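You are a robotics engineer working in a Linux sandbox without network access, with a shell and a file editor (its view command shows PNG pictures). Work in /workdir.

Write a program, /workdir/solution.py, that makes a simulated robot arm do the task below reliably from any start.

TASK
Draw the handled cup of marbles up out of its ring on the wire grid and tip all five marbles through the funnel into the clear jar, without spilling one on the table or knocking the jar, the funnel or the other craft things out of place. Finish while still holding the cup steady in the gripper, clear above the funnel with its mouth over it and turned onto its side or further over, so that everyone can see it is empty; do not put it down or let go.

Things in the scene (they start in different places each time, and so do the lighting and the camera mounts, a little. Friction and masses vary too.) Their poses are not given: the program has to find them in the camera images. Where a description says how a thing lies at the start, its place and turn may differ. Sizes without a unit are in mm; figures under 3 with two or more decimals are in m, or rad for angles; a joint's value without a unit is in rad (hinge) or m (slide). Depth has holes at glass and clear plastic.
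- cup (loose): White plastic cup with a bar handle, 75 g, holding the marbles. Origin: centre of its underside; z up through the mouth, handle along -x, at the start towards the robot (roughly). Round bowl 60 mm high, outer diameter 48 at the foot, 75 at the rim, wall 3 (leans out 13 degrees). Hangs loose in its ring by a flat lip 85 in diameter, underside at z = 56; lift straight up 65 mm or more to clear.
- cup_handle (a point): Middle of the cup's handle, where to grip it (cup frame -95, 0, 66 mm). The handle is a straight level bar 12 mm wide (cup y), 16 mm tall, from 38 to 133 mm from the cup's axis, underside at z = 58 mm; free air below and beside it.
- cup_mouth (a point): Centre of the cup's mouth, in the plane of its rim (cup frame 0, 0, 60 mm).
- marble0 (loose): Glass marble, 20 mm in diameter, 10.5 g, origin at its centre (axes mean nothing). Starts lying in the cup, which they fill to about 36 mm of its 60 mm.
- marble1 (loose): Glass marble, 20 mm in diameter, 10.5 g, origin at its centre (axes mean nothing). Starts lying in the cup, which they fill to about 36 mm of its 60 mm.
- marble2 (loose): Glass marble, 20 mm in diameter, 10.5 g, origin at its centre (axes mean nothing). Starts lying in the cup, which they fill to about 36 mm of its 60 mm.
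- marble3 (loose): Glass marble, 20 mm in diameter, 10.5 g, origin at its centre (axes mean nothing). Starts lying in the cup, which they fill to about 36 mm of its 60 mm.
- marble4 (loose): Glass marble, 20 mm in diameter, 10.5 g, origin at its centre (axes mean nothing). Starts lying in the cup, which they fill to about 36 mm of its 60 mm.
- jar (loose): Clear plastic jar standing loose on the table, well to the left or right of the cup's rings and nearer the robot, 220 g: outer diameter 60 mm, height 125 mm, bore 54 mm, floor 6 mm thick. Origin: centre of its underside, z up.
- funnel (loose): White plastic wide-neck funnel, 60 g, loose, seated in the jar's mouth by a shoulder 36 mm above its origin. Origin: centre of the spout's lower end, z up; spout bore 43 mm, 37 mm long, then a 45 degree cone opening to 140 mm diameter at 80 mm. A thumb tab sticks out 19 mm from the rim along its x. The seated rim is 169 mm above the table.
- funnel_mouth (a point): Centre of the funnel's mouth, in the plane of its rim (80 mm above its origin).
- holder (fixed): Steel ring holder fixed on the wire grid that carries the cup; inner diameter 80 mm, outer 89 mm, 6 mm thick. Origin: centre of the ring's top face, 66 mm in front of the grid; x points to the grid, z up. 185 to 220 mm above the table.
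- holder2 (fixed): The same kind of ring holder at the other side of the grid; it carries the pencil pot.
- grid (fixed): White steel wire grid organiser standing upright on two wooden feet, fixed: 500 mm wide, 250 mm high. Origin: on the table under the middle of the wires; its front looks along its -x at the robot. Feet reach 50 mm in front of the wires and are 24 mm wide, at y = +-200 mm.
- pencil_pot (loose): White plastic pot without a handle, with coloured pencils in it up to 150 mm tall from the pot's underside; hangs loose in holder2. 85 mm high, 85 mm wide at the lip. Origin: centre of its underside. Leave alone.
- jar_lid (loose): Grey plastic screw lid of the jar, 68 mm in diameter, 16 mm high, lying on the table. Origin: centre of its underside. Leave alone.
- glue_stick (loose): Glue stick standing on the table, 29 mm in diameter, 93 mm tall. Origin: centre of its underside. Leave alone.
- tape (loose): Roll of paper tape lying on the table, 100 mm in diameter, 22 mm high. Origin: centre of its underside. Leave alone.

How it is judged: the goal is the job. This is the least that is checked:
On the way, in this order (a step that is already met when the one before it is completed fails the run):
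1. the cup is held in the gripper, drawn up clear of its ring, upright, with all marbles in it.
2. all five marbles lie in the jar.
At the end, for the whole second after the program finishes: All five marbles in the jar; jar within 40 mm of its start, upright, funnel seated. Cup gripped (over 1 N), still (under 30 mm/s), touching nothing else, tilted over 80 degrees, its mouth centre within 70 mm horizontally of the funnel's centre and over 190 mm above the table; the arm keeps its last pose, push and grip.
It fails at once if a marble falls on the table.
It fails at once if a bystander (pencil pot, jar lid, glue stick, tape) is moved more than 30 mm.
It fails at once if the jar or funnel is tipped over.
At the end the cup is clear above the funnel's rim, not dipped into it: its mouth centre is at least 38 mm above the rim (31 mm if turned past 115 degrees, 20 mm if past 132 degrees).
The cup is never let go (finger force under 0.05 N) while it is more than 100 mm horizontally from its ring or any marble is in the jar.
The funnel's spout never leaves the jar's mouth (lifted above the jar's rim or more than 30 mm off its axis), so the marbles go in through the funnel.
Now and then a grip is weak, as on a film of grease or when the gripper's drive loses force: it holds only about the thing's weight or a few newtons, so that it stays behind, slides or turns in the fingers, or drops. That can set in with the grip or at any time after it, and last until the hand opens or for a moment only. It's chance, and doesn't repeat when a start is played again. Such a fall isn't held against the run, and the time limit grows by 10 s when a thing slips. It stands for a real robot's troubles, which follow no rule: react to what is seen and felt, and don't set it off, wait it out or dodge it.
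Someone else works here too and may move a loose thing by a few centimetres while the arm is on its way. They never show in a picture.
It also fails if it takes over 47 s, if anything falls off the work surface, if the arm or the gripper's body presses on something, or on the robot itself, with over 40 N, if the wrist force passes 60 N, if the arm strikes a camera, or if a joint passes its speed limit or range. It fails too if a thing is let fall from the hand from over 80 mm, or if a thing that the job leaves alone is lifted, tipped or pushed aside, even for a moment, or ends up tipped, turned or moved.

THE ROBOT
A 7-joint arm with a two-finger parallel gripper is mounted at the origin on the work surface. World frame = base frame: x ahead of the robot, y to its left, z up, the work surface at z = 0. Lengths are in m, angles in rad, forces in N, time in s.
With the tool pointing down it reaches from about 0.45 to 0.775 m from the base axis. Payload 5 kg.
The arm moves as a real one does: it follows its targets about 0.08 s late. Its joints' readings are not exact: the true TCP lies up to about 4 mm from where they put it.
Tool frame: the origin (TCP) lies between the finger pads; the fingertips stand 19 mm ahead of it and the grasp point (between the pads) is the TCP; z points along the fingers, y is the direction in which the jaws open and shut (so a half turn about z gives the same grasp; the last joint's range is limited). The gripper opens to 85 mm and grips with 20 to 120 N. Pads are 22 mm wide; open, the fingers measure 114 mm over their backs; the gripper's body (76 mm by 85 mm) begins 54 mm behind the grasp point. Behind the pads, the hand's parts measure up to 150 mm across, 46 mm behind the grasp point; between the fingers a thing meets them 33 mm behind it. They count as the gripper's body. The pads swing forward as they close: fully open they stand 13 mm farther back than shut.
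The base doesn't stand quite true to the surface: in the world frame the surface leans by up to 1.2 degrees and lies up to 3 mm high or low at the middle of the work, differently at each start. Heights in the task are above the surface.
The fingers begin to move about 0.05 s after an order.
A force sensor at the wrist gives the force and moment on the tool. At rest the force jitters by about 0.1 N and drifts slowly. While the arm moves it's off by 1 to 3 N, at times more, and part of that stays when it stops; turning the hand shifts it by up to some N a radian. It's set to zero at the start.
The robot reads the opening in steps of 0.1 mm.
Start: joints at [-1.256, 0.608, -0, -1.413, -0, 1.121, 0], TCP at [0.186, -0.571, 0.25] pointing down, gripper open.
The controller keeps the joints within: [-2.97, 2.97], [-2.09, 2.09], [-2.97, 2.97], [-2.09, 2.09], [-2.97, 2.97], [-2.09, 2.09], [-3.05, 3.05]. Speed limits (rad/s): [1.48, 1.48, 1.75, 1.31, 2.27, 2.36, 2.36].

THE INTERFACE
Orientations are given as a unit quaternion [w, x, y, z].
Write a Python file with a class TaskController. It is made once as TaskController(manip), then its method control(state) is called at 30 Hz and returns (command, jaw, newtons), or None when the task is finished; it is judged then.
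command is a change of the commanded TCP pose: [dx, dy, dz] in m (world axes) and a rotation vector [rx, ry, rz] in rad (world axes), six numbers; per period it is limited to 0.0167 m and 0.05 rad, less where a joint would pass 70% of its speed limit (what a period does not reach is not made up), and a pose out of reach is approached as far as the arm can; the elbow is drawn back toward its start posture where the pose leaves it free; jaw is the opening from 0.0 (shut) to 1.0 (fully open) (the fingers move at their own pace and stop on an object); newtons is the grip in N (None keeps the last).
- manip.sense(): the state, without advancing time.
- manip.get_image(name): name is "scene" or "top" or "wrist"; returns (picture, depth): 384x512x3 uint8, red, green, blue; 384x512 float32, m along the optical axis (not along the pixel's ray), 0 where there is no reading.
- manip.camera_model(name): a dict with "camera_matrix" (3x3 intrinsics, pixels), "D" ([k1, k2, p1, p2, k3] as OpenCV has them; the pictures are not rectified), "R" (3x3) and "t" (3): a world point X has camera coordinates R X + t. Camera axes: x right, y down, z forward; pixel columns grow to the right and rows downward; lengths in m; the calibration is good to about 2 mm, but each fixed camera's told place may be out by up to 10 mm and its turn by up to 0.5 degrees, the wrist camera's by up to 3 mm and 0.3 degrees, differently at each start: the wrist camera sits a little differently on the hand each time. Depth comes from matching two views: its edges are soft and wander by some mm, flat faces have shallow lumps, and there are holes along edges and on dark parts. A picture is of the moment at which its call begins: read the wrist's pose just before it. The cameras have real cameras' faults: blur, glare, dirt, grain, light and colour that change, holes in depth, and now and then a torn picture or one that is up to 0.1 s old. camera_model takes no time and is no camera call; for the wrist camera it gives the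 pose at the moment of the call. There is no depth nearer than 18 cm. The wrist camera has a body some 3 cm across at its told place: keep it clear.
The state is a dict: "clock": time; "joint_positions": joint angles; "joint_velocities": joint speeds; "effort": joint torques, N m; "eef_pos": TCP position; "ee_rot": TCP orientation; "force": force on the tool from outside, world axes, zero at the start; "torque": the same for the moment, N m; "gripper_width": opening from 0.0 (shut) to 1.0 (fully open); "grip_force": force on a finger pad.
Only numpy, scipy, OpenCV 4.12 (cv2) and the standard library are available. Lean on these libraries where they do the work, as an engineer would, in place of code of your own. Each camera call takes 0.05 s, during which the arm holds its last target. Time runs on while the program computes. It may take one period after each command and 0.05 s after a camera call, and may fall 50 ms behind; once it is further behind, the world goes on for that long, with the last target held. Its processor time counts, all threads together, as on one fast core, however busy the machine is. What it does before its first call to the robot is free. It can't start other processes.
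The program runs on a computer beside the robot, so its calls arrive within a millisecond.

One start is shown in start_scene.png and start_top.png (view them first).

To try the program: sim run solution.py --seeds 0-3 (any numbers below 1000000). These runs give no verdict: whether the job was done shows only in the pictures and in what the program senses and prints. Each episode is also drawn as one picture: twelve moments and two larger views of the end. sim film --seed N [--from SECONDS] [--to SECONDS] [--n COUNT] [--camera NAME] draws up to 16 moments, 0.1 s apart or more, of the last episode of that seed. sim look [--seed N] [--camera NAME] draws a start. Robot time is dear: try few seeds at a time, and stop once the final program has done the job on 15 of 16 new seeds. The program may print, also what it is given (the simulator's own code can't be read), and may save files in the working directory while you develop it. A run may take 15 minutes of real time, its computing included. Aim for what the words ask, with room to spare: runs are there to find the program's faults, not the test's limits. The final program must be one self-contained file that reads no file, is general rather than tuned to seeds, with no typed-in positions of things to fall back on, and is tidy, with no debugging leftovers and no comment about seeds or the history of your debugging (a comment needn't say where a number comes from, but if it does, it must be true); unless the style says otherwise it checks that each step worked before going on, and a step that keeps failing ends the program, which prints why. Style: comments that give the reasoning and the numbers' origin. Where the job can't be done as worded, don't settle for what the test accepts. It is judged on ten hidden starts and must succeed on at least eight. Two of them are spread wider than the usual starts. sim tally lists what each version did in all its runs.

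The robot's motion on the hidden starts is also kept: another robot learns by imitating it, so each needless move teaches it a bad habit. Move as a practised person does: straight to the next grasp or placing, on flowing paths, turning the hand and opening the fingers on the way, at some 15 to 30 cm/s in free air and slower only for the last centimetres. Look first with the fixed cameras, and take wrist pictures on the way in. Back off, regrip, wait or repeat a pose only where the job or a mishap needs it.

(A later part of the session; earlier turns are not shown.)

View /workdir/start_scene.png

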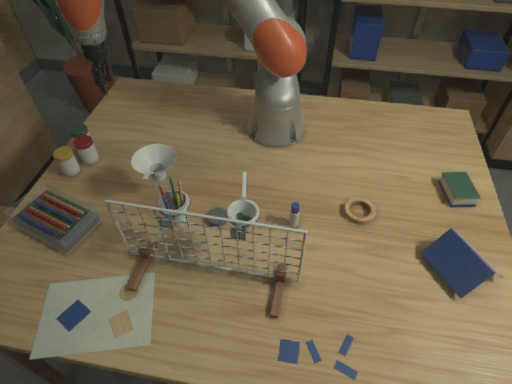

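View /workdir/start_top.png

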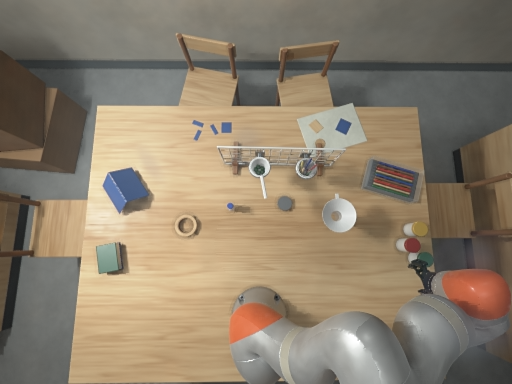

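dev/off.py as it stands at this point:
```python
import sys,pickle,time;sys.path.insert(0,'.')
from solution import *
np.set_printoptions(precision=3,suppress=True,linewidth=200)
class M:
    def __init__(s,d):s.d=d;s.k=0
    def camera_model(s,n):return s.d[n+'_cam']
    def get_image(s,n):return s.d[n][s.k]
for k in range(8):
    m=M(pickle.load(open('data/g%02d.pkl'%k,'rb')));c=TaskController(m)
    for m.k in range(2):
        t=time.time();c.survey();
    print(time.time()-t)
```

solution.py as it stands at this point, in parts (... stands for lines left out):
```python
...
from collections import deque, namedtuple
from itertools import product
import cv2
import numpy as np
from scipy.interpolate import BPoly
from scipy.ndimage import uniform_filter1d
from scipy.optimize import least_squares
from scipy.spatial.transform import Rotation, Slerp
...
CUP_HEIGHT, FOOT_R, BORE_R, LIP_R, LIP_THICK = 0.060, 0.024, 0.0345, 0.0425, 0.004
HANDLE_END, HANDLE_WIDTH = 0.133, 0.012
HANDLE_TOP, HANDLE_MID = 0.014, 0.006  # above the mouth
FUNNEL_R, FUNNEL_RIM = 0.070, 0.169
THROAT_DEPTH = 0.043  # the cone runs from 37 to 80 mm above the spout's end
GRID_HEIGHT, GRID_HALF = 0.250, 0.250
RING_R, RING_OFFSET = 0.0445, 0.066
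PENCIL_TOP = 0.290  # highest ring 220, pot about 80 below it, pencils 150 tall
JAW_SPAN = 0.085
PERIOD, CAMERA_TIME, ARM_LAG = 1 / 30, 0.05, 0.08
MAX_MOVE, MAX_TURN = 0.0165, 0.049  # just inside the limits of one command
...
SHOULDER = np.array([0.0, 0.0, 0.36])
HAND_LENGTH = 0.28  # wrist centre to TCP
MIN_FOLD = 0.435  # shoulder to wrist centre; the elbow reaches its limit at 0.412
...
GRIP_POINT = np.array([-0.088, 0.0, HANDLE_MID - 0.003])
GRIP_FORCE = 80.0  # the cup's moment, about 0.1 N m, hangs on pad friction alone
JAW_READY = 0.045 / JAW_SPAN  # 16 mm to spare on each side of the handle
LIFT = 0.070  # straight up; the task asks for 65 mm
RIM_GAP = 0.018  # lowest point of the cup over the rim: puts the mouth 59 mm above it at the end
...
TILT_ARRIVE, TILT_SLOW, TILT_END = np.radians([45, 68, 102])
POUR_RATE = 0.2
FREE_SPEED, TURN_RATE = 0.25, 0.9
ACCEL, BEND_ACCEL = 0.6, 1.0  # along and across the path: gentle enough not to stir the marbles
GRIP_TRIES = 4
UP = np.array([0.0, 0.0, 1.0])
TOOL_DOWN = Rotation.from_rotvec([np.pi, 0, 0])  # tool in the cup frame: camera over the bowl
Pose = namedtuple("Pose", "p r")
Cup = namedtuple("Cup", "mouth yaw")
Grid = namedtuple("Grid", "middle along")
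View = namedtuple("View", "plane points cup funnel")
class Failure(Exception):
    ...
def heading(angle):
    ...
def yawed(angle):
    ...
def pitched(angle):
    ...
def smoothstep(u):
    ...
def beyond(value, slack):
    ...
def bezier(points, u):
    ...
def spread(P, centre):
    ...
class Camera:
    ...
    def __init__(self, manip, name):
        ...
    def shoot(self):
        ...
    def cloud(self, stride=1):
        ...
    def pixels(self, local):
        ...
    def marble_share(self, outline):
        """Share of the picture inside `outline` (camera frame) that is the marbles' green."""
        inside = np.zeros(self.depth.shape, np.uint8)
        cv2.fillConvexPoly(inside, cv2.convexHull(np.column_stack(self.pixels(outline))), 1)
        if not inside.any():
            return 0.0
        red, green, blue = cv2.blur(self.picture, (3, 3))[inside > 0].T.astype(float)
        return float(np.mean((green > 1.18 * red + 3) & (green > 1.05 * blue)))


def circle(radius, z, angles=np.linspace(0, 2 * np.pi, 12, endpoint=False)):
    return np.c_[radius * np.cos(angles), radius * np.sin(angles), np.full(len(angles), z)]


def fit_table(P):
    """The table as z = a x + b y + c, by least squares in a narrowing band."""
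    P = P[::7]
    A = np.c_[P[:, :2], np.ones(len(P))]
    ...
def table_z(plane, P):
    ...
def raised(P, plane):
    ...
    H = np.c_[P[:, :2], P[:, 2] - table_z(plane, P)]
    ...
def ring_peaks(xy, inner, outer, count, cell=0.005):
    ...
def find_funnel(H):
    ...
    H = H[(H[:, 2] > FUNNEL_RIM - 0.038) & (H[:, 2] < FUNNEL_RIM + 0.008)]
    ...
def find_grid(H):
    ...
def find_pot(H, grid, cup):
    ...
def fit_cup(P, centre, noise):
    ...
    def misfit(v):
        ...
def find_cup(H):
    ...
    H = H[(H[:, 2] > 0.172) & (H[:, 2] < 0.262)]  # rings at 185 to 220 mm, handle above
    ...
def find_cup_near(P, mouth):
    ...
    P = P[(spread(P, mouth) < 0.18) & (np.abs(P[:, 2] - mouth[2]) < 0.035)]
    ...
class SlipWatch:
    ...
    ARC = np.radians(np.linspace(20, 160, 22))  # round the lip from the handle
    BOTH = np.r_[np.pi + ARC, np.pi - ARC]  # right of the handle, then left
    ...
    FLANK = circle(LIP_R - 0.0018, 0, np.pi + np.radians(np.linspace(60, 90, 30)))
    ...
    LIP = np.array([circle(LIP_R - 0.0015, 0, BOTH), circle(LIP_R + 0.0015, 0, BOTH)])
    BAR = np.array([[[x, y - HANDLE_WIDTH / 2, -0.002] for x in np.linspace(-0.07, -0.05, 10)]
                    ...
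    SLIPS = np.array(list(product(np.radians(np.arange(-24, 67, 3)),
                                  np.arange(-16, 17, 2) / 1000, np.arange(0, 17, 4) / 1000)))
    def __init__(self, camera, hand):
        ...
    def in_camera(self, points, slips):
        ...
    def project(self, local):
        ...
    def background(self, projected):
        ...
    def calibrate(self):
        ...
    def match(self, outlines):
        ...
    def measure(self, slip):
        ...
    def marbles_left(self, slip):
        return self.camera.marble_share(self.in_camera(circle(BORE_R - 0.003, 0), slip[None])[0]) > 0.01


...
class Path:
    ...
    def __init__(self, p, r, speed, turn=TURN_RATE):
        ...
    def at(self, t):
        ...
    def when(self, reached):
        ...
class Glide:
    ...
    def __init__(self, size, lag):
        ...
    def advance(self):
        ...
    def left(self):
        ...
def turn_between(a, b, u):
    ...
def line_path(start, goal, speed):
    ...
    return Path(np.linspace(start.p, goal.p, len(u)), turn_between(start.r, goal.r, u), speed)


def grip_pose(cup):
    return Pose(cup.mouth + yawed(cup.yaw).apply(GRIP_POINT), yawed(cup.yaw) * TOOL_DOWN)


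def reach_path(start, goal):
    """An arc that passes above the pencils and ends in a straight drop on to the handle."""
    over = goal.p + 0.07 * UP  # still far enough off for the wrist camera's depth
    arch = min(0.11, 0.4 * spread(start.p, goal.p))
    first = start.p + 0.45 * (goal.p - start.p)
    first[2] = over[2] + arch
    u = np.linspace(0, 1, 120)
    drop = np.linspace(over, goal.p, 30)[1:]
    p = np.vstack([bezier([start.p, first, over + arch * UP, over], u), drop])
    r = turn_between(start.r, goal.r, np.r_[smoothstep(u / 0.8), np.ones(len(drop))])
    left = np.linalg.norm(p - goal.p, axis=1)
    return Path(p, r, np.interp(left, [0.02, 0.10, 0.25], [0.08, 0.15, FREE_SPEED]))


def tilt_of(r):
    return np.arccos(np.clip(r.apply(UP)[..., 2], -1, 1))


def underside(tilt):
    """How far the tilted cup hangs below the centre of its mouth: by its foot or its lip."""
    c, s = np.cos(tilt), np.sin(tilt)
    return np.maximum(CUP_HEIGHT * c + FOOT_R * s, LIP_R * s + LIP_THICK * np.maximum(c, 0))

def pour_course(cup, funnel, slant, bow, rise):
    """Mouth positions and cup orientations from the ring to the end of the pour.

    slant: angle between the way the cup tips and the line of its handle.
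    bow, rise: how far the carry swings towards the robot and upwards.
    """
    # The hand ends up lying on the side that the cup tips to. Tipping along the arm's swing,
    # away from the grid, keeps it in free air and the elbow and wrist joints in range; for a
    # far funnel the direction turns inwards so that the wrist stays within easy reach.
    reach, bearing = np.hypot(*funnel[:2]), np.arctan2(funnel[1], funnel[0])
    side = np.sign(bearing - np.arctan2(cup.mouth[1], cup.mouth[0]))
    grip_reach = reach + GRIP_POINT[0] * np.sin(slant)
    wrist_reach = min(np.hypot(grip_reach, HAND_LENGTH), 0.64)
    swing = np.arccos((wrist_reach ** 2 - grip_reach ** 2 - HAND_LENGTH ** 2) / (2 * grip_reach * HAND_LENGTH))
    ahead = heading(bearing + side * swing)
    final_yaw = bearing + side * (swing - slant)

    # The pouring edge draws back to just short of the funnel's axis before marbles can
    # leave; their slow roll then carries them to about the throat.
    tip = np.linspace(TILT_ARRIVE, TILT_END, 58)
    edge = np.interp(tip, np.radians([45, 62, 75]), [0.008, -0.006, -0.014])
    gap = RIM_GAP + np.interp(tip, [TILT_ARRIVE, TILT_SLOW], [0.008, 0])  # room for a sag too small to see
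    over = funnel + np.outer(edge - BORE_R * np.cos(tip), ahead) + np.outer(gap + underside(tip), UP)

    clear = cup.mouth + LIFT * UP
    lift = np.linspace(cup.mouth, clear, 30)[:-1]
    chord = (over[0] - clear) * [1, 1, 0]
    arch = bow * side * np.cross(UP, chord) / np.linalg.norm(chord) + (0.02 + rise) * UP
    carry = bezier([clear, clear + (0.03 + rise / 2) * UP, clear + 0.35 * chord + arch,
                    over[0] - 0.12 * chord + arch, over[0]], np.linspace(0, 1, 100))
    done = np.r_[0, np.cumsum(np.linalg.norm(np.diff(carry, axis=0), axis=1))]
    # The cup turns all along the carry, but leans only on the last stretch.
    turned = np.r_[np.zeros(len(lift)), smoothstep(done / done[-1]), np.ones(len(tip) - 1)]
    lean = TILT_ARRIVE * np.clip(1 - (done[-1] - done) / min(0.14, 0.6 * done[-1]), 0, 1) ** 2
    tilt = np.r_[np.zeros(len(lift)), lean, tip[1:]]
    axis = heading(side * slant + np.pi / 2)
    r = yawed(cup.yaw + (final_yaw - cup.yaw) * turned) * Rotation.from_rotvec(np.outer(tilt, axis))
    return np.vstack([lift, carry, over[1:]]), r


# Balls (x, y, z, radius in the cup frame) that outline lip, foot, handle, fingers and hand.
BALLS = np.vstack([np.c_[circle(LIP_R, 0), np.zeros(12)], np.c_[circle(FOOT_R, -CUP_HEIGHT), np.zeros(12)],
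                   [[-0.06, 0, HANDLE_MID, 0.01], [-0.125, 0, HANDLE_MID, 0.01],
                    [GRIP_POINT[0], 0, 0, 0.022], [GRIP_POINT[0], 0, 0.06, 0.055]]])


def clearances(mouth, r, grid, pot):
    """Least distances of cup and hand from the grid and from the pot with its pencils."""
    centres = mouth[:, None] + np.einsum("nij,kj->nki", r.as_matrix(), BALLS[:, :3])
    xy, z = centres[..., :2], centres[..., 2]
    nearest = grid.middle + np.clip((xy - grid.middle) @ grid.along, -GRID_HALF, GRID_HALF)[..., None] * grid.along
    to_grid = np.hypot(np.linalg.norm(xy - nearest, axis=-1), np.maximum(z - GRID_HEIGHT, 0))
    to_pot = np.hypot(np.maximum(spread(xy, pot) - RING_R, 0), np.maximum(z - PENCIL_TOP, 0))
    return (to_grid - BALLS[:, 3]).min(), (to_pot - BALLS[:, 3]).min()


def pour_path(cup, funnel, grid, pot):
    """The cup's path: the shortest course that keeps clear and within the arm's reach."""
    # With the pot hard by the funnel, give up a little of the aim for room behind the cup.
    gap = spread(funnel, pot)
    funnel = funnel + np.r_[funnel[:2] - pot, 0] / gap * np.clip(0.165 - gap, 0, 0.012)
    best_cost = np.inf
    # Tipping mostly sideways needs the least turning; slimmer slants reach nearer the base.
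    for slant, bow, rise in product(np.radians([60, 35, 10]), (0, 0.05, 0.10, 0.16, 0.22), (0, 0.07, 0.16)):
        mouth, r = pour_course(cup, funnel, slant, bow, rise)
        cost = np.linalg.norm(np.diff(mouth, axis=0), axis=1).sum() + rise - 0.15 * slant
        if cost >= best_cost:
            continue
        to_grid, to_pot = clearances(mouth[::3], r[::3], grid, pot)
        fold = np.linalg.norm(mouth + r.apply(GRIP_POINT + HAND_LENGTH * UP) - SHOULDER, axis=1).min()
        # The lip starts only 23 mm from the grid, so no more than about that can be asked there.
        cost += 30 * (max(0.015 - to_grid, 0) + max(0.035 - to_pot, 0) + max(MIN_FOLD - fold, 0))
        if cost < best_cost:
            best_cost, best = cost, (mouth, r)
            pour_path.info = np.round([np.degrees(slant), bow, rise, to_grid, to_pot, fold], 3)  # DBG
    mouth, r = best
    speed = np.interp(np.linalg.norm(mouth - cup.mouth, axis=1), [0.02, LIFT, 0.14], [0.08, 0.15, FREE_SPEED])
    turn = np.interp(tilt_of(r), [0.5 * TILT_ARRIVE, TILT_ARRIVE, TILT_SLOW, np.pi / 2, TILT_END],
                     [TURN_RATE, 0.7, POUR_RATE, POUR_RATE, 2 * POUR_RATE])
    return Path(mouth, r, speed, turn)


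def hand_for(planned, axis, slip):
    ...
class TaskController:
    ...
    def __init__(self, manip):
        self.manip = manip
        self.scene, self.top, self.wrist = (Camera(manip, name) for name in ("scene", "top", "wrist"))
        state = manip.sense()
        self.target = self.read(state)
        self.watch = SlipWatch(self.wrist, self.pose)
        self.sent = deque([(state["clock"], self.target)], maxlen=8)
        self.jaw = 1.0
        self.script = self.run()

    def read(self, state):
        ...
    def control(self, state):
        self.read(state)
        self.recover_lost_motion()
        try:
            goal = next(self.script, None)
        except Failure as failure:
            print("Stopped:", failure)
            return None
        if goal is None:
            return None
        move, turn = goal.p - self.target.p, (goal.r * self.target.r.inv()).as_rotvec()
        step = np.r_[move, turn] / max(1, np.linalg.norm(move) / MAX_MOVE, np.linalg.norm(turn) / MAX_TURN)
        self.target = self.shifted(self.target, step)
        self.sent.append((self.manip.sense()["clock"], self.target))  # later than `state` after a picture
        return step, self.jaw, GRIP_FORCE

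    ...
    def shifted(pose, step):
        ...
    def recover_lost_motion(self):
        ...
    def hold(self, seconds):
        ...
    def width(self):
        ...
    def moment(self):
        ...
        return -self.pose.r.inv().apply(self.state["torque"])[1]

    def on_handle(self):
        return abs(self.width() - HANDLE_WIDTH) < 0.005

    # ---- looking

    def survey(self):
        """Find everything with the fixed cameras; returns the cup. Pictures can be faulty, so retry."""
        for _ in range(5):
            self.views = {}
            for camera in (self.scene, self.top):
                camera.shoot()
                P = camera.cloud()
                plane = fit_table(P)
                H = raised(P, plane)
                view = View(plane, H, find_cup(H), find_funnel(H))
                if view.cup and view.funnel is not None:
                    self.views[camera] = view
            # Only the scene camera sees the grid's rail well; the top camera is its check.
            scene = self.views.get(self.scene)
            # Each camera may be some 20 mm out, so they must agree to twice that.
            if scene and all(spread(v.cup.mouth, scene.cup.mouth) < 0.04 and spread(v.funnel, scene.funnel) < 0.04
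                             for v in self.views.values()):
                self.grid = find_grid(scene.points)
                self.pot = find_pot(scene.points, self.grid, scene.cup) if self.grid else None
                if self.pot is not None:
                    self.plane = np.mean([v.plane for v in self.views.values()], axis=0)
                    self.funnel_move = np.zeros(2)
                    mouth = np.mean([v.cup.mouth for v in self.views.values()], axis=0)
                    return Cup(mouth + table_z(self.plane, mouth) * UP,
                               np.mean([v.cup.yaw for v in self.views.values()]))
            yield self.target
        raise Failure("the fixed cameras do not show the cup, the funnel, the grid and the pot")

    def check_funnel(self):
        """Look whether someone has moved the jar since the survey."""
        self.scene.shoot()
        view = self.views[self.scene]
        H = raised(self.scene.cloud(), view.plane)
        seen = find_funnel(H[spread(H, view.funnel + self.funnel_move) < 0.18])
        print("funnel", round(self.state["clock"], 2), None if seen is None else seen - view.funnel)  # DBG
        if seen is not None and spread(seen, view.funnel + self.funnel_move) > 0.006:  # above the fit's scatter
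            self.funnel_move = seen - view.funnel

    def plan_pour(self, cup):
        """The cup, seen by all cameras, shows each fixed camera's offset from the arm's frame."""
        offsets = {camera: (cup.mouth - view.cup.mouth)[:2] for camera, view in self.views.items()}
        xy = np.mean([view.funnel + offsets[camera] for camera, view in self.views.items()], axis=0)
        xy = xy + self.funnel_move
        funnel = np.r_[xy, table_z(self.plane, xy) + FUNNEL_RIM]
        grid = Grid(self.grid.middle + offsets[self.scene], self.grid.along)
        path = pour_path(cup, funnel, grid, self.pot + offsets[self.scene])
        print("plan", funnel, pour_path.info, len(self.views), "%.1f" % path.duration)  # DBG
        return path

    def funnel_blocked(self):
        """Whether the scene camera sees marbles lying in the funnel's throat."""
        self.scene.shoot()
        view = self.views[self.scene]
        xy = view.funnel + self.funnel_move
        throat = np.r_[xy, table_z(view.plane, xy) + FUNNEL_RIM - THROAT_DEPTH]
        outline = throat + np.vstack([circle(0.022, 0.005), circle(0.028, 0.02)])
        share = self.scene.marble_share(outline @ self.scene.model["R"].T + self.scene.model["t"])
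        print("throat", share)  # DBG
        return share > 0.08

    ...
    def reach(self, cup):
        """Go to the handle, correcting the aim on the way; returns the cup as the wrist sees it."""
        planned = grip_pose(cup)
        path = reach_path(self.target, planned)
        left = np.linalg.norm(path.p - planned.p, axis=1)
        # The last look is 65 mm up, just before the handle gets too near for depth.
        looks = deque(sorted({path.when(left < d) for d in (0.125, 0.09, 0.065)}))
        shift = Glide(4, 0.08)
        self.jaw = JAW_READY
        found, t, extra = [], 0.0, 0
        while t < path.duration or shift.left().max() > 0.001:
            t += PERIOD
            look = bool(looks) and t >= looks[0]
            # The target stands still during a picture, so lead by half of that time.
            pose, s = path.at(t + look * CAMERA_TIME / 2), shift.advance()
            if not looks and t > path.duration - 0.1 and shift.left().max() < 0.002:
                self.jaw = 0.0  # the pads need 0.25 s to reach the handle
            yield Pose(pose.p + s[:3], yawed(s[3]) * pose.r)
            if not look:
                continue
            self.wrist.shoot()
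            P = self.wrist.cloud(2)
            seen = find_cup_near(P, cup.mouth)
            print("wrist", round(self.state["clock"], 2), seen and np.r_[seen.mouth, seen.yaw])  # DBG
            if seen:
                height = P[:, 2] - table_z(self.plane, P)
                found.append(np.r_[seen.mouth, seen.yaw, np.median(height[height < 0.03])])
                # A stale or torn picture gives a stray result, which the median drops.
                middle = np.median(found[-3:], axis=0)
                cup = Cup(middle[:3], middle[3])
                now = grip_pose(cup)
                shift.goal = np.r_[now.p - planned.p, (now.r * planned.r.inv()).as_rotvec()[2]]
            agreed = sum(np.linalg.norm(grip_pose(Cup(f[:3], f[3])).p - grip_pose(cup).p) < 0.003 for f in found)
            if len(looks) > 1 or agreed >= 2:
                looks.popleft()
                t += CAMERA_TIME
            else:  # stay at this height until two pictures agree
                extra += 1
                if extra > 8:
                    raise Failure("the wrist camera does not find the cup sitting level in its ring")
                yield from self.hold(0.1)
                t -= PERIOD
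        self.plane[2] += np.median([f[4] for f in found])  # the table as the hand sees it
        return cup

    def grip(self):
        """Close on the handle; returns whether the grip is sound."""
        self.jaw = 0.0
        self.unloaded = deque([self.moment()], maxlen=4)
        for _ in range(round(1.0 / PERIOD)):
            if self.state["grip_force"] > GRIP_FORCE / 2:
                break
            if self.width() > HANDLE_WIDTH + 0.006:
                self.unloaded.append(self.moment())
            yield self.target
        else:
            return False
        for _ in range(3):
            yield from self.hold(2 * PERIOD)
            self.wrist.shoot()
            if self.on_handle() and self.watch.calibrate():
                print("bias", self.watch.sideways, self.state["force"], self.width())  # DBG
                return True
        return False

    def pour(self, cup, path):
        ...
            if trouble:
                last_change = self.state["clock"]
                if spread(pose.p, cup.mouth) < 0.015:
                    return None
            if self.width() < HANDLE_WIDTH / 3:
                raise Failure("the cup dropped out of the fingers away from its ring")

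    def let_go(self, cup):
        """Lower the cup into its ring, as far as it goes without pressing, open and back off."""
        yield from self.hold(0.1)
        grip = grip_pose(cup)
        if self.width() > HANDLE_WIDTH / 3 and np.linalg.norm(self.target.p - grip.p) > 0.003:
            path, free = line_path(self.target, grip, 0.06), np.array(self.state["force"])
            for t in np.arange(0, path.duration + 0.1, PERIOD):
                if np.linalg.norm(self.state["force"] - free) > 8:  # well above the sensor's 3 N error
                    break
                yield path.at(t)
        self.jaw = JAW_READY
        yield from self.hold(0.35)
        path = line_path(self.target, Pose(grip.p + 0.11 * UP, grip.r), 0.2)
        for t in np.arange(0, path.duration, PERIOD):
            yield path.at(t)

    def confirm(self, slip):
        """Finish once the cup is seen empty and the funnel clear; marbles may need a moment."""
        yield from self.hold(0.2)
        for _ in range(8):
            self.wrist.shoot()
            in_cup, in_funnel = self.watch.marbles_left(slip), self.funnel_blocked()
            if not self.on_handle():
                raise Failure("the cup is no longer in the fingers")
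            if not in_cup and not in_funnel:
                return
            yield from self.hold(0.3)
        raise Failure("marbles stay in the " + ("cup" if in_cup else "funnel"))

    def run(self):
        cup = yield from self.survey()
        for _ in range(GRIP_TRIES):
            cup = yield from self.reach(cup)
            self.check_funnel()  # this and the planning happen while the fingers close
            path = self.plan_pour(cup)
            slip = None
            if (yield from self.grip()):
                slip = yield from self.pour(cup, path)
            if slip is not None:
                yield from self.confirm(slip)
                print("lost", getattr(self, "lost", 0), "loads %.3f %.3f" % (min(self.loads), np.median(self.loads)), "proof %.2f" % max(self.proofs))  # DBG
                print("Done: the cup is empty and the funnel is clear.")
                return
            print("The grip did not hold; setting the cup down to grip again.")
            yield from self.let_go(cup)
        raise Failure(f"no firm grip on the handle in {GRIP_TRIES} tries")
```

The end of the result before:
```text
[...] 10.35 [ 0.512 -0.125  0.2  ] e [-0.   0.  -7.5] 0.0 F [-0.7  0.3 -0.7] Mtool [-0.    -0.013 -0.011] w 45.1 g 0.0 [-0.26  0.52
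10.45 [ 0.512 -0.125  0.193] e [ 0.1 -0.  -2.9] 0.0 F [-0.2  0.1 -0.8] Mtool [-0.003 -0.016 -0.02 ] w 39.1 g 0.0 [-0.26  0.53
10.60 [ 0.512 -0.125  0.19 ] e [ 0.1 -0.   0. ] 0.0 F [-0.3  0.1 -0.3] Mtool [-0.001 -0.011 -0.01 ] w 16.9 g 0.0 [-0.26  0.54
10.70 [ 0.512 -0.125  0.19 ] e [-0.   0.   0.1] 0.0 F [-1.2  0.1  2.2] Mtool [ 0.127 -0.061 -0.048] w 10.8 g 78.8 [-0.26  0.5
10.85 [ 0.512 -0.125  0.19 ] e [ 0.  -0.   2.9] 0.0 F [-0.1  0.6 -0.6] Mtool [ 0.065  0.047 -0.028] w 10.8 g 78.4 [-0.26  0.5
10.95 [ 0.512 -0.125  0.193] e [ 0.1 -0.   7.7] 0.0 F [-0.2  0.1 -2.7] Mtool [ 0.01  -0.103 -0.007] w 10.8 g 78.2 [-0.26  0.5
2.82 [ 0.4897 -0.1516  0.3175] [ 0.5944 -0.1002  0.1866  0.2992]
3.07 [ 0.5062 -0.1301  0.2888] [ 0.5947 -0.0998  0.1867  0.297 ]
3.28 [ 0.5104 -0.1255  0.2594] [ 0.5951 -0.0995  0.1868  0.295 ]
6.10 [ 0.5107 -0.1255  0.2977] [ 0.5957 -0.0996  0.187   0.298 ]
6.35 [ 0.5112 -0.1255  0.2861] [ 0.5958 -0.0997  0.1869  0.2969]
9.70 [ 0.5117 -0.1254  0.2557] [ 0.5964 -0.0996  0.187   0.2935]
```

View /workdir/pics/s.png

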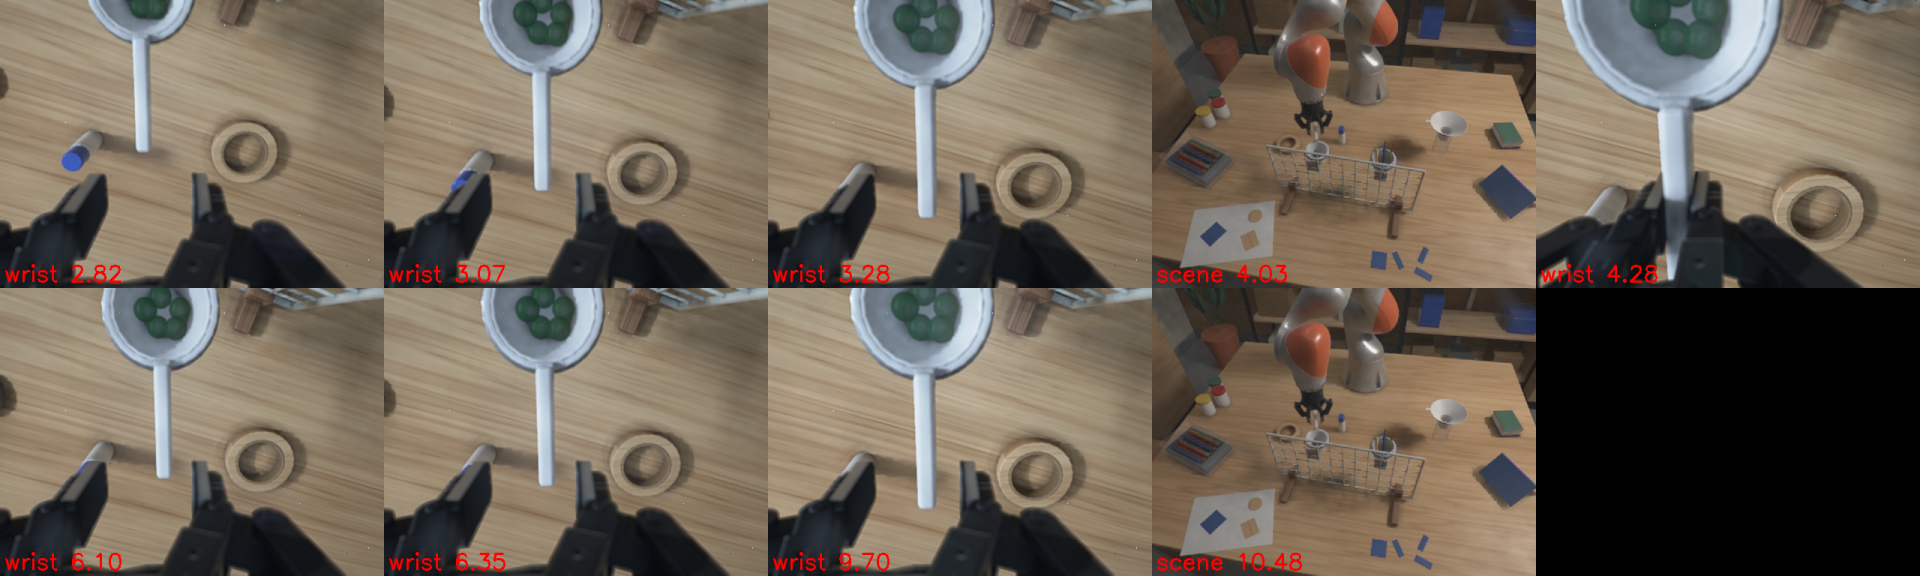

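```bash
cd /workdir; python - <<'E'
s=open('solution.py').read()
def rep(a,b):
    global s
    assert s.count(a)==1,(s.count(a),a)
    s=s.replace(a,b)
def between(a,b,new):
    global s
    i=s.index(a);j=s.index(b,i) if b else len(s)
    s=s[:i]+new+s[j:]
between("def reach_path","def tilt_of",'''def reach_path(start, goal):
    """An arc that passes above the pencils and ends in a straight drop on to the handle."""
    u = np.linspace(0, 1, 120)
    if spread(start.p, goal.p) < 0.03:  # already above it
        p, turned = np.linspace(start.p, goal.p, len(u)), u
    else:
        over = goal.p + 0.07 * UP  # still far enough off for the wrist camera's depth
        above = over + 0.11 * UP
        first = np.r_[(start.p + 0.45 * (goal.p - start.p))[:2], above[2]]
        drop = np.linspace(over, goal.p, 30)[1:]
        p = np.vstack([bezier([start.p, first, above, over], u), drop])
        turned = np.r_[smoothstep(u / 0.8), np.ones(len(drop))]
    left = np.linalg.norm(p - goal.p, axis=1)
    return Path(p, turn_between(start.r, goal.r, turned),
                np.interp(left, [0.02, 0.10, 0.25], [0.08, 0.15, FREE_SPEED]))


''')
rep("    side = np.sign(bearing - np.arctan2(cup.mouth[1], cup.mouth[0]))\n","    side = np.sign(bearing)\n")
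between("def clearances","def pour_path",'''def intrusion(mouth, r, cup, grid, pot):
    """By how much cup and hand cut into the room wanted round grid, pot and the cup's own ring."""
    centres = mouth[:, None] + np.einsum("nij,kj->nki", r.as_matrix(), BALLS[:, :3])
    xy = centres[..., :2]

    def gaps(sideways, top):
        return (np.hypot(np.maximum(sideways, 0), np.maximum(centres[..., 2] - top, 0)) - BALLS[:, 3]).min(1)

    on_grid = np.clip((xy - grid.middle) @ grid.along, -GRID_HALF, GRID_HALF)[..., None] * grid.along
    to_grid = gaps(np.linalg.norm(xy - grid.middle - on_grid, axis=-1), GRID_HEIGHT).min()
    to_pot = gaps(spread(xy, pot) - RING_R, PENCIL_TOP).min()
    to_ring = gaps(spread(xy, cup.mouth) - RING_R, cup.mouth[2])[spread(mouth, cup.mouth) > 0.03].min()
    intrusion.info = to_grid, to_pot, to_ring  # DBG
    # The lip starts only 23 mm from the grid, so little more can be asked there.
    return max(0.015 - to_grid, 0) + max(0.035 - to_pot, 0) + max(0.015 - to_ring, 0)


''')
between("    # With the pot hard by","    best_cost = np.inf",'''    # The tipped cup reaches 87 mm behind the funnel's axis. With a ring hard by, give up a
    # little of the aim to keep some 30 mm between them.
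    ring = min(pot, cup.mouth[:2], key=lambda centre: spread(funnel, centre))
    gap = spread(funnel, ring)
    funnel = funnel + np.r_[funnel[:2] - ring, 0] / gap * np.clip(0.165 - gap, 0, 0.012)
''')
between("        to_grid, to_pot = clearances","        if cost < best_cost",'''        fold = np.linalg.norm(mouth + r.apply(GRIP_POINT + HAND_LENGTH * UP) - SHOULDER, axis=1).min()
        cost += 30 * (intrusion(mouth[::3], r[::3], cup, grid, pot) + max(MIN_FOLD - fold, 0))
''')
rep("bow, rise, to_grid, to_pot, fold]","bow, rise, *intrusion.info, fold]")
between("    def survey(self)","    def check_funnel",'''    def survey(self):
        """Find everything with the fixed cameras; returns the cup. Pictures can be faulty, so retry."""
        for _ in range(5):
            views = []
            for camera in (self.scene, self.top):
                camera.shoot()
                P = camera.cloud()
                plane = fit_table(P)
                H = raised(P, plane)
                views.append(View(plane, H, find_cup(H), find_funnel(H)))
            # What is hidden from one camera is taken from the other.
            scene, top = (view._replace(cup=view.cup or other.cup,
                                        funnel=other.funnel if view.funnel is None else view.funnel)
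                          for view, other in (views, views[::-1]))
            self.grid = find_grid(scene.points)  # from above, the rail is too thin for depth
            # Each camera may be some 20 mm out, so they must agree to twice that.
            if (self.grid and scene.cup and scene.funnel is not None
                    and max(spread(scene.cup.mouth, top.cup.mouth), spread(scene.funnel, top.funnel)) < 0.04):
                self.pot = find_pot(scene.points, self.grid, scene.cup)
                if self.pot is not None:
                    print("found", [(v.cup is not None, v.funnel is not None) for v in views])  # DBG
                    self.views = scene, top
                    self.plane = (scene.plane + top.plane) / 2
                    mouth = (scene.cup.mouth + top.cup.mouth) / 2
                    return Cup(mouth + table_z(self.plane, mouth) * UP, (scene.cup.yaw + top.cup.yaw) / 2)
            yield self.target
        raise Failure("the fixed cameras do not show the cup, the funnel, the grid and the pot")

''')
s=s.replace("self.views[self.scene]","self.views[0]")
between("        offsets = {camera","        print(\"plan\"",'''        offsets = [(cup.mouth - view.cup.mouth)[:2] for view in self.views]
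        xy = np.mean([view.funnel + offset for view, offset in zip(self.views, offsets)], axis=0) + self.funnel_move
        funnel = np.r_[xy, table_z(self.plane, xy) + FUNNEL_RIM]
        path = pour_path(cup, funnel, Grid(self.grid.middle + offsets[0], self.grid.along), self.pot + offsets[0])
''')
rep("pour_path.info, len(self.views),","pour_path.info,")
rep('''        self.jaw = 1.0
''','''        self.jaw, self.newtons = 1.0, GRIP_FORCE
        # What the steps find out and pass on.
        self.views = self.grid = self.pot = self.plane = None
        self.funnel_move = np.zeros(2)
        self.unloaded = deque(maxlen=4)
''')
rep("return step, self.jaw, GRIP_FORCE","return step, self.jaw, self.newtons")
rep("        self.unloaded = deque([self.moment()], maxlen=4)\n","        self.unloaded.append(self.moment())\n")
rep('''        self.jaw = 0.0
        self.unloaded.append''','''        self.jaw, self.newtons = 0.0, GRIP_FORCE
        self.unloaded.clear()
        self.unloaded.append''')
rep('''            t += PERIOD
            look = bool(looks) and t >= looks[0]
''','''            if looks or shift.left()[:3].max() < 0.008:  # be over the handle before straddling it
                t += PERIOD
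            look = bool(looks) and t >= looks[0]
''')
between("    def let_go","    def confirm",'''    def follow(self, path):
        for t in np.arange(PERIOD, path.duration + PERIOD, PERIOD):
            yield path.at(t)

    def set_down(self, cup):
        """Lower the cup to within a harmless drop of its seat, or until it touches, and open."""
        grip = grip_pose(cup)
        release = Pose(grip.p + 0.008 * UP, grip.r)
        if self.width() > HANDLE_WIDTH / 3 and self.target.p[2] > release.p[2] + 0.007:
            # A light grip lets the ring turn the cup level again, and a slow descent keeps the
            # push small: the arm runs on for a moment, at some 10 N per mm.
            self.newtons = 25.0
            yield from self.hold(0.2)
            free = np.array(self.state["force"])
            for pose in self.follow(line_path(self.target, release, 0.04)):
                if np.linalg.norm(self.state["force"] - free) > 7:  # well above the sensor's 3 N error
                    self.jaw = JAW_READY
                    yield Pose(self.pose.p, self.target.r)
                    break
                yield pose
        self.jaw = JAW_READY
        yield from self.hold(0.25)

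''')
between("    def run(self)",None,'''    def run(self):
        cup = yield from self.survey()
        cup = yield from self.reach(cup)
        for attempt in range(GRIP_TRIES):
            self.check_funnel()  # this and the planning happen while the fingers close
            path = self.plan_pour(cup)
            gripped = yield from self.grip()
            slip = (yield from self.pour(cup, path)) if gripped else None
            if slip is not None:
                yield from self.confirm(slip)
                print("lost", getattr(self, "lost", 0), "loads %.3f %.3f" % (min(self.loads), np.median(self.loads)), "proof %.2f" % max(self.proofs))  # DBG
                print("Done: the cup is empty and the funnel is clear.")
                return
            print("The grip did not hold; letting the ring take the cup again.")
            grip = grip_pose(cup)
            # Lifted so little, the cup cannot have turned in its ring: no need for a new look.
            in_place = gripped and attempt == 0 and self.target.p[2] < grip.p[2] + 0.03
            yield from self.set_down(cup)
            if attempt == GRIP_TRIES - 1:
                raise Failure(f"no firm grip on the handle in {GRIP_TRIES} tries")
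            if in_place:
                yield from self.follow(line_path(self.target, grip, 0.08))
            else:
                yield from self.follow(line_path(self.target, Pose(grip.p + 0.11 * UP, grip.r), 0.2))
                cup = yield from self.reach(cup)
''')
rep("[0]) > 0.01","[0]) > 0.025")
open('solution.py','w').write(s)
E
python dev/plan.py 1 0 | cut -c1-125
cat > dev/gr.py <<'E'
import sys,pickle,io,contextlib;sys.path.insert(0,'.')
from solution import *
class M:
    def __init__(s,d):s.d=d
    def camera_model(s,n):return s.d[n+'_cam']
    def get_image(s,n):return s.d[n][0]
for k in range(8):
    m=M(pickle.load(open('data/g%02d.pkl'%k,'rb')));c=Camera(m,'scene');c.shoot();P=c.cloud();pl=fit_table(P);cup=find_cup(raised(P,pl))
    o=cup.mouth+table_z(pl,cup.mouth)*UP+circle(.03,0)
    print(k,c.marble_share(o@c.model['R'].T+c.model['t']))
E
python dev/gr.py
```

```text
[0.616 0.193] [0.478 0.337] 0.58 m  0.38 j6 v 0.44 j1 T 6.6 [60.     0.     0.     0.024  0.13   0.021  0.545] pot 0.38 [0.25
[ 0.635 -0.095] [0.385 0.309] 0.49 m  0.12 j4 v 0.58 j1 T 7.1 [60.     0.     0.     0.024  0.036  0.025  0.452] pot 0.32 [0.
[ 0.638 -0.177] [0.373 0.404] 0.55 m  0.12 j4 v 0.67 j1 T 7.7 [60.     0.05   0.     0.024  0.053  0.024  0.452] pot 0.41 [0.
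[ 0.61  -0.192] [0.454 0.193] 0.49 m  0.07 j4 v 0.57 j1 T 6.8 [60.     0.05   0.     0.024  0.037  0.027  0.438] pot 0.20 [0.
[0.62  0.194] [ 0.37 -0.35] 0.51 m  0.11 j4 v 0.59 j1 T 7.8 [35.     0.05   0.     0.024  0.05   0.024  0.451] pot 0.39 [ 0.1
[0.638 0.157] [0.567 0.396] 0.69 m  0.54 j6 v 0.48 j1 T 6.5 [60.     0.     0.     0.025  0.089  0.024  0.587] pot 0.44 [0.32
[ 0.578 -0.223] [0.546 0.354] 0.65 m  0.39 j6 v 0.61 j1 T 7.7 [60.     0.     0.16   0.024  0.043  0.084  0.558] pot 0.34 [0.
[0.542 0.108] [ 0.538 -0.43 ] 0.69 m  0.13 j4 v 0.46 j1 T 7.7 [60.     0.16   0.07   0.024  0.047  0.046  0.458] pot 0.33 [ 0
[0.617 0.08 ] [ 0.431 -0.359] 0.56 m  0.20 j4 v 0.59 j1 T 7.1 [60.     0.05   0.     0.025  0.046  0.025  0.48 ] pot 0.30 [ 0
[0.634 0.047] [ 0.433 -0.453] 0.63 m  0.16 j4 v 0.59 j1 T 7.4 [60.     0.1    0.     0.024  0.044  0.025  0.467] pot 0.35 [ 0
[ 0.639 -0.149] [0.599 0.286] 0.66 m  0.09 j4 v 0.56 j1 T 7.4 [60.     0.22   0.     0.009  0.058  0.024  0.444] pot 0.20 [0.
[0.579 0.052] [0.507 0.264] 0.57 m  0.29 j4 v 0.47 j1 T 6.5 [60.     0.     0.     0.024  0.134  0.026  0.511] pot 0.44 [0.31
[0.609 0.169] [ 0.407 -0.252] 0.48 m  0.11 j4 v 0.54 j1 T 7.1 [35.     0.05   0.     0.025  0.052  0.025  0.449] pot 0.30 [ 0
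[0.561 0.134] [0.516 0.364] 0.63 m  0.29 j4 v 0.52 j1 T 6.2 [60.     0.     0.     0.024  0.144  0.025  0.509] pot 0.49 [0.29
[ 0.536 -0.112] [ 0.457 -0.282] 0.54 m  0.20 j4 v 0.40 j1 T 6.5 [60.     0.     0.     0.024  0.159  0.026  0.481] pot 0.43 [
[0.675 0.082] [0.393 0.401] 0.56 m  0.31 j4 v 0.57 j1 T 7.1 [60.     0.     0.     0.024  0.136  0.026  0.517] pot 0.60 [0.14
[0.585 0.199] [0.384 0.533] 0.66 m  0.40 j4 v 0.57 j1 T 6.8 [60.     0.     0.     0.024  0.109  0.026  0.544] pot 0.59 [0.11
[0.636 0.081] [ 0.592 -0.332] 0.68 m  0.21 j4 v 0.50 j1 T 7.1 [60.     0.16   0.     0.024  0.051  0.025  0.483] pot 0.20 [ 0
[ 0.632 -0.095] [0.559 0.361] 0.67 m  0.18 j4 v 0.56 j1 T 7.3 [60.     0.16   0.     0.024  0.054  0.023  0.473] pot 0.28 [0.
[0.65  0.117] [0.364 0.318] 0.48 m  0.11 j4 v 0.52 j1 T 6.9 [60.     0.     0.     0.024  0.117  0.026  0.451] pot 0.49 [0.12
[0.602 0.107] [0.541 0.28 ] 0.61 m  0.39 j6 v 0.45 j1 T 6.4 [60.     0.     0.     0.024  0.173  0.022  0.544] pot 0.44 [0.34
[0.543 0.199] [0.492 0.447] 0.67 m  0.32 j4 v 0.45 j1 T 6.9 [60.     0.     0.     0.025  0.152  0.028  0.52 ] pot 0.49 [0.24
[0.566 0.184] [0.342 0.366] 0.50 m  0.16 j4 v 0.48 j1 T 7.1 [60.     0.     0.     0.025  0.137  0.027  0.466] pot 0.45 [0.08
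[0.563 0.145] [0.571 0.261] 0.63 m  0.30 j4 v 0.38 j1 T 7.0 [10.     0.05   0.     0.     0.158  0.015  0.511] pot 0.38 [0.39
[0.563 0.085] [0.513 0.355] 0.62 m  0.30 j4 v 0.47 j1 T 7.0 [60.     0.     0.     0.024  0.12   0.027  0.513] pot 0.48 [0.29
[0.621 0.015] [0.388 0.249] 0.46 m  0.12 j4 v 0.49 j1 T 7.4 [35.     0.     0.     0.024  0.121  0.028  0.455] pot 0.50 [0.19
[0.606 0.204] [ 0.533 -0.248] 0.59 m  0.07 j4 v 0.52 j1 T 7.5 [35.     0.16   0.     0.024  0.041  0.024  0.438] pot 0.24 [ 0
[ 0.548 -0.128] [0.359 0.252] 0.44 m  0.08 j4 v 0.55 j1 T 7.6 [10.     0.05   0.     0.024  0.044  0.025  0.44 ] pot 0.26 [0.
[0.596 0.016] [0.511 0.315] 0.60 m  0.36 j4 v 0.57 j1 T 6.4 [60.     0.     0.     0.024  0.111  0.026  0.533] pot 0.53 [0.29
[ 0.543 -0.199] [0.347 0.198] 0.40 m  0.05 j4 v 0.54 j1 T 7.5 [10.     0.     0.     0.024  0.055  0.025  0.428] pot 0.27 [0.
[0.571 0.119] [ 0.555 -0.252] 0.61 m  0.07 j4 v 0.49 j1 T 7.0 [60.     0.16   0.     0.024  0.024  0.025  0.438] pot 0.14 [ 0
[ 0.592 -0.101] [ 0.348 -0.25 ] 0.43 m  0.13 j4 v 0.43 j1 T 7.5 [10.     0.     0.     0.024  0.16   0.026  0.458] pot 0.46 [
[ 0.579 -0.181] [ 0.348 -0.331] 0.48 m  0.11 j4 v 0.45 j1 T 6.5 [60.     0.     0.     0.024  0.089  0.026  0.448] pot 0.40 [
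[ 0.581 -0.096] [ 0.546 -0.403] 0.68 m  0.32 j4 v 0.49 j1 T 6.6 [60.     0.     0.     0.025  0.126  0.026  0.52 ] pot 0.54 [
[0.569 0.143] [ 0.384 -0.383] 0.54 m  0.06 j4 v 0.53 j1 T 7.5 [60.     0.1    0.07   0.024  0.048  0.046  0.434] pot 0.34 [ 0
[0.572 0.173] [ 0.464 -0.183] 0.50 m  0.07 j4 v 0.49 j1 T 7.1 [35.     0.1    0.     0.024  0.045  0.025  0.435] pot 0.18 [ 0
[ 0.663 -0.222] [0.449 0.296] 0.54 m  0.10 j4 v 0.66 j1 T 7.5 [60.     0.1    0.     0.024  0.054  0.024  0.446] pot 0.32 [0.
[ 0.578 -0.08 ] [ 0.517 -0.385] 0.64 m  0.31 j4 v 0.47 j1 T 6.9 [60.     0.     0.     0.024  0.142  0.027  0.518] pot 0.54 [
[ 0.593 -0.025] [0.398 0.35 ] 0.53 m  0.08 j4 v 0.57 j1 T 7.2 [35.     0.1    0.     0.024  0.059  0.025  0.44 ] pot 0.24 [0.
[0.604 0.137] [0.404 0.332] 0.52 m  0.22 j4 v 0.50 j1 T 6.7 [60.     0.     0.     0.024  0.128  0.025  0.487] pot 0.45 [0.16
0 0.04180064308681672
1 0.0
2 0.0
3 0.1286549707602339
4 0.01881720430107527
5 0.11003236245954692
6 0.016260162601626018
7 0.0
```

```bash
cd /workdir; python - <<'E'
s=open('solution.py').read()
i=s.index("        red, green, blue =");j=s.index("def circle(")
s=s[:i]+'''        # Cup and funnel are white plastic, so their bright parts give the colour of the light.
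        colours = cv2.blur(self.picture, (3, 3))[inside > 0].astype(float)
        brightness = colours.sum(1)
        white = colours[brightness >= np.percentile(brightness, 60)].mean(0)
        red, green, blue = (colours / np.maximum(white, 1)).T
        return float(np.mean((green > 1.15 * red + 0.02) & (green > blue)))


'''+s[j:]
s=s.replace("np.vstack([circle(0.022, 0.005), circle(0.028, 0.02)])","np.vstack([circle(0.022, 0), circle(0.04, 0.02)])  # room for a heap of marbles")
open('solution.py','w').write(s)
E
cat >> dev/gr.py <<'E'
import glob
for f in sorted(glob.glob('data/r*.pkl')):
    log,ims=pickle.load(open(f,'rb'));S=[i for i in ims if i[0]=='scene']
    class N:
        def camera_model(s,n):return cur[2]
        def get_image(s,n):return cur[3]
    cur=S[0];c=Camera(N(),'scene');c.shoot();P=c.cloud();pl=fit_table(P);xy=find_funnel(raised(P,pl));cup=find_cup(raised(P,pl))
    a=c.marble_share((cup.mouth+table_z(pl,cup.mouth)*UP+circle(.03,0))@c.model['R'].T+c.model['t'])
    o=np.r_[xy,table_z(pl,xy)+.126]+np.vstack([circle(0.022, 0), circle(0.04, 0.02)]);r=[]
    for cur in S: c.shoot();r.append(round(c.marble_share(o@c.model['R'].T+c.model['t']),3))
    W=[i for i in ims if i[0]=='wrist'];cur=W[0];c=Camera(N(),'wrist');st=cur[1];w=SlipWatch(c,Pose(st['eef_pos'],Rotation.from_quat(st['ee_rot'],scalar_first=True)));q=[]
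    z=np.array([[{'data/r006.pkl':.95,'data/r007.pkl':.89,'data/r008.pkl':.89}.get(f,0),0,0]])
    for cur in W[-9:]: c.shoot();q.append(round(c.marble_share(w.in_camera(circle(BORE_R-.003,0),z)[0]),3))
    print(f,'cup %.2f'%a,'funnel',r,'wrist',q)
E
python dev/gr.py
```

```text
0 0.06752411575562701
1 0.0
2 0.0
3 0.11988304093567251
4 0.03225806451612903
5 0.12944983818770225
6 0.0948509485094851
7 0.0
data/r000.pkl cup 0.12 funnel [0.0, 0.0] wrist [0.391, 0.237, 0.232, 0.212, 0.04, 0.001, 0.001, 0.001, 0.001]
data/r001.pkl cup 0.07 funnel [0.0, 0.0] wrist [0.229, 0.231, 0.239, 0.161, 0.018, 0.0, 0.0, 0.0, 0.0]
data/r002.pkl cup 0.00 funnel [0.0, 0.0, 0.0, 0.0, 0.0] wrist [0.035, 0.06, 0.062, 0.127, 0.072, 0.0, 0.0, 0.0, 0.0]
data/r003.pkl cup 0.03 funnel [0.0, 0.0, 0.0, 0.0, 0.0] wrist [0.374, 0.394, 0.317, 0.307, 0.295, 0.083, 0.001, 0.001, 0.001]
data/r004.pkl cup 0.13 funnel [0.0, 0.0, 0.0, 0.0, 0.0] wrist [0.376, 0.304, 0.303, 0.307, 0.23, 0.032, 0.0, 0.001, 0.001]
data/r005.pkl cup 0.00 funnel [0.0, 0.0, 0.0, 0.0, 0.0, 0.0] wrist [0.338, 0.364, 0.291, 0.294, 0.274, 0.107, 0.066, 0.001, 0.001]
data/r006.pkl cup 0.00 funnel [0.0, 0.0, 0.0, 0.0, 0.0] wrist [0.005, 0.036, 0.199, 0.0, 0.0, 0.0, 0.0, 0.0, 0.0]
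data/r007.pkl cup 0.02 funnel [0.0, 0.0, 0.0, 0.0, 0.0] wrist [0.134, 0.127, 0.137, 0.161, 0.307, 0.118, 0.0, 0.0, 0.0]
data/r008.pkl cup 0.09 funnel [0.0, 0.0, 0.0, 0.0, 0.0, 0.0] wrist [0.066, 0.067, 0.054, 0.073, 0.08, 0.109, 0.0, 0.0, 0.0]
data/r009.pkl cup 0.00 funnel [0.0, 0.0, 0.0, 0.0, 0.0, 0.0] wrist [0.285, 0.247, 0.265, 0.275, 0.274, 0.087, 0.0, 0.0, 0.001]
data/r010.pkl cup 0.09 funnel [0.0, 0.0, 0.0, 0.0, 0.0, 0.0] wrist [0.304, 0.223, 0.33, 0.33, 0.287, 0.085, 0.0, 0.0, 0.0]
```

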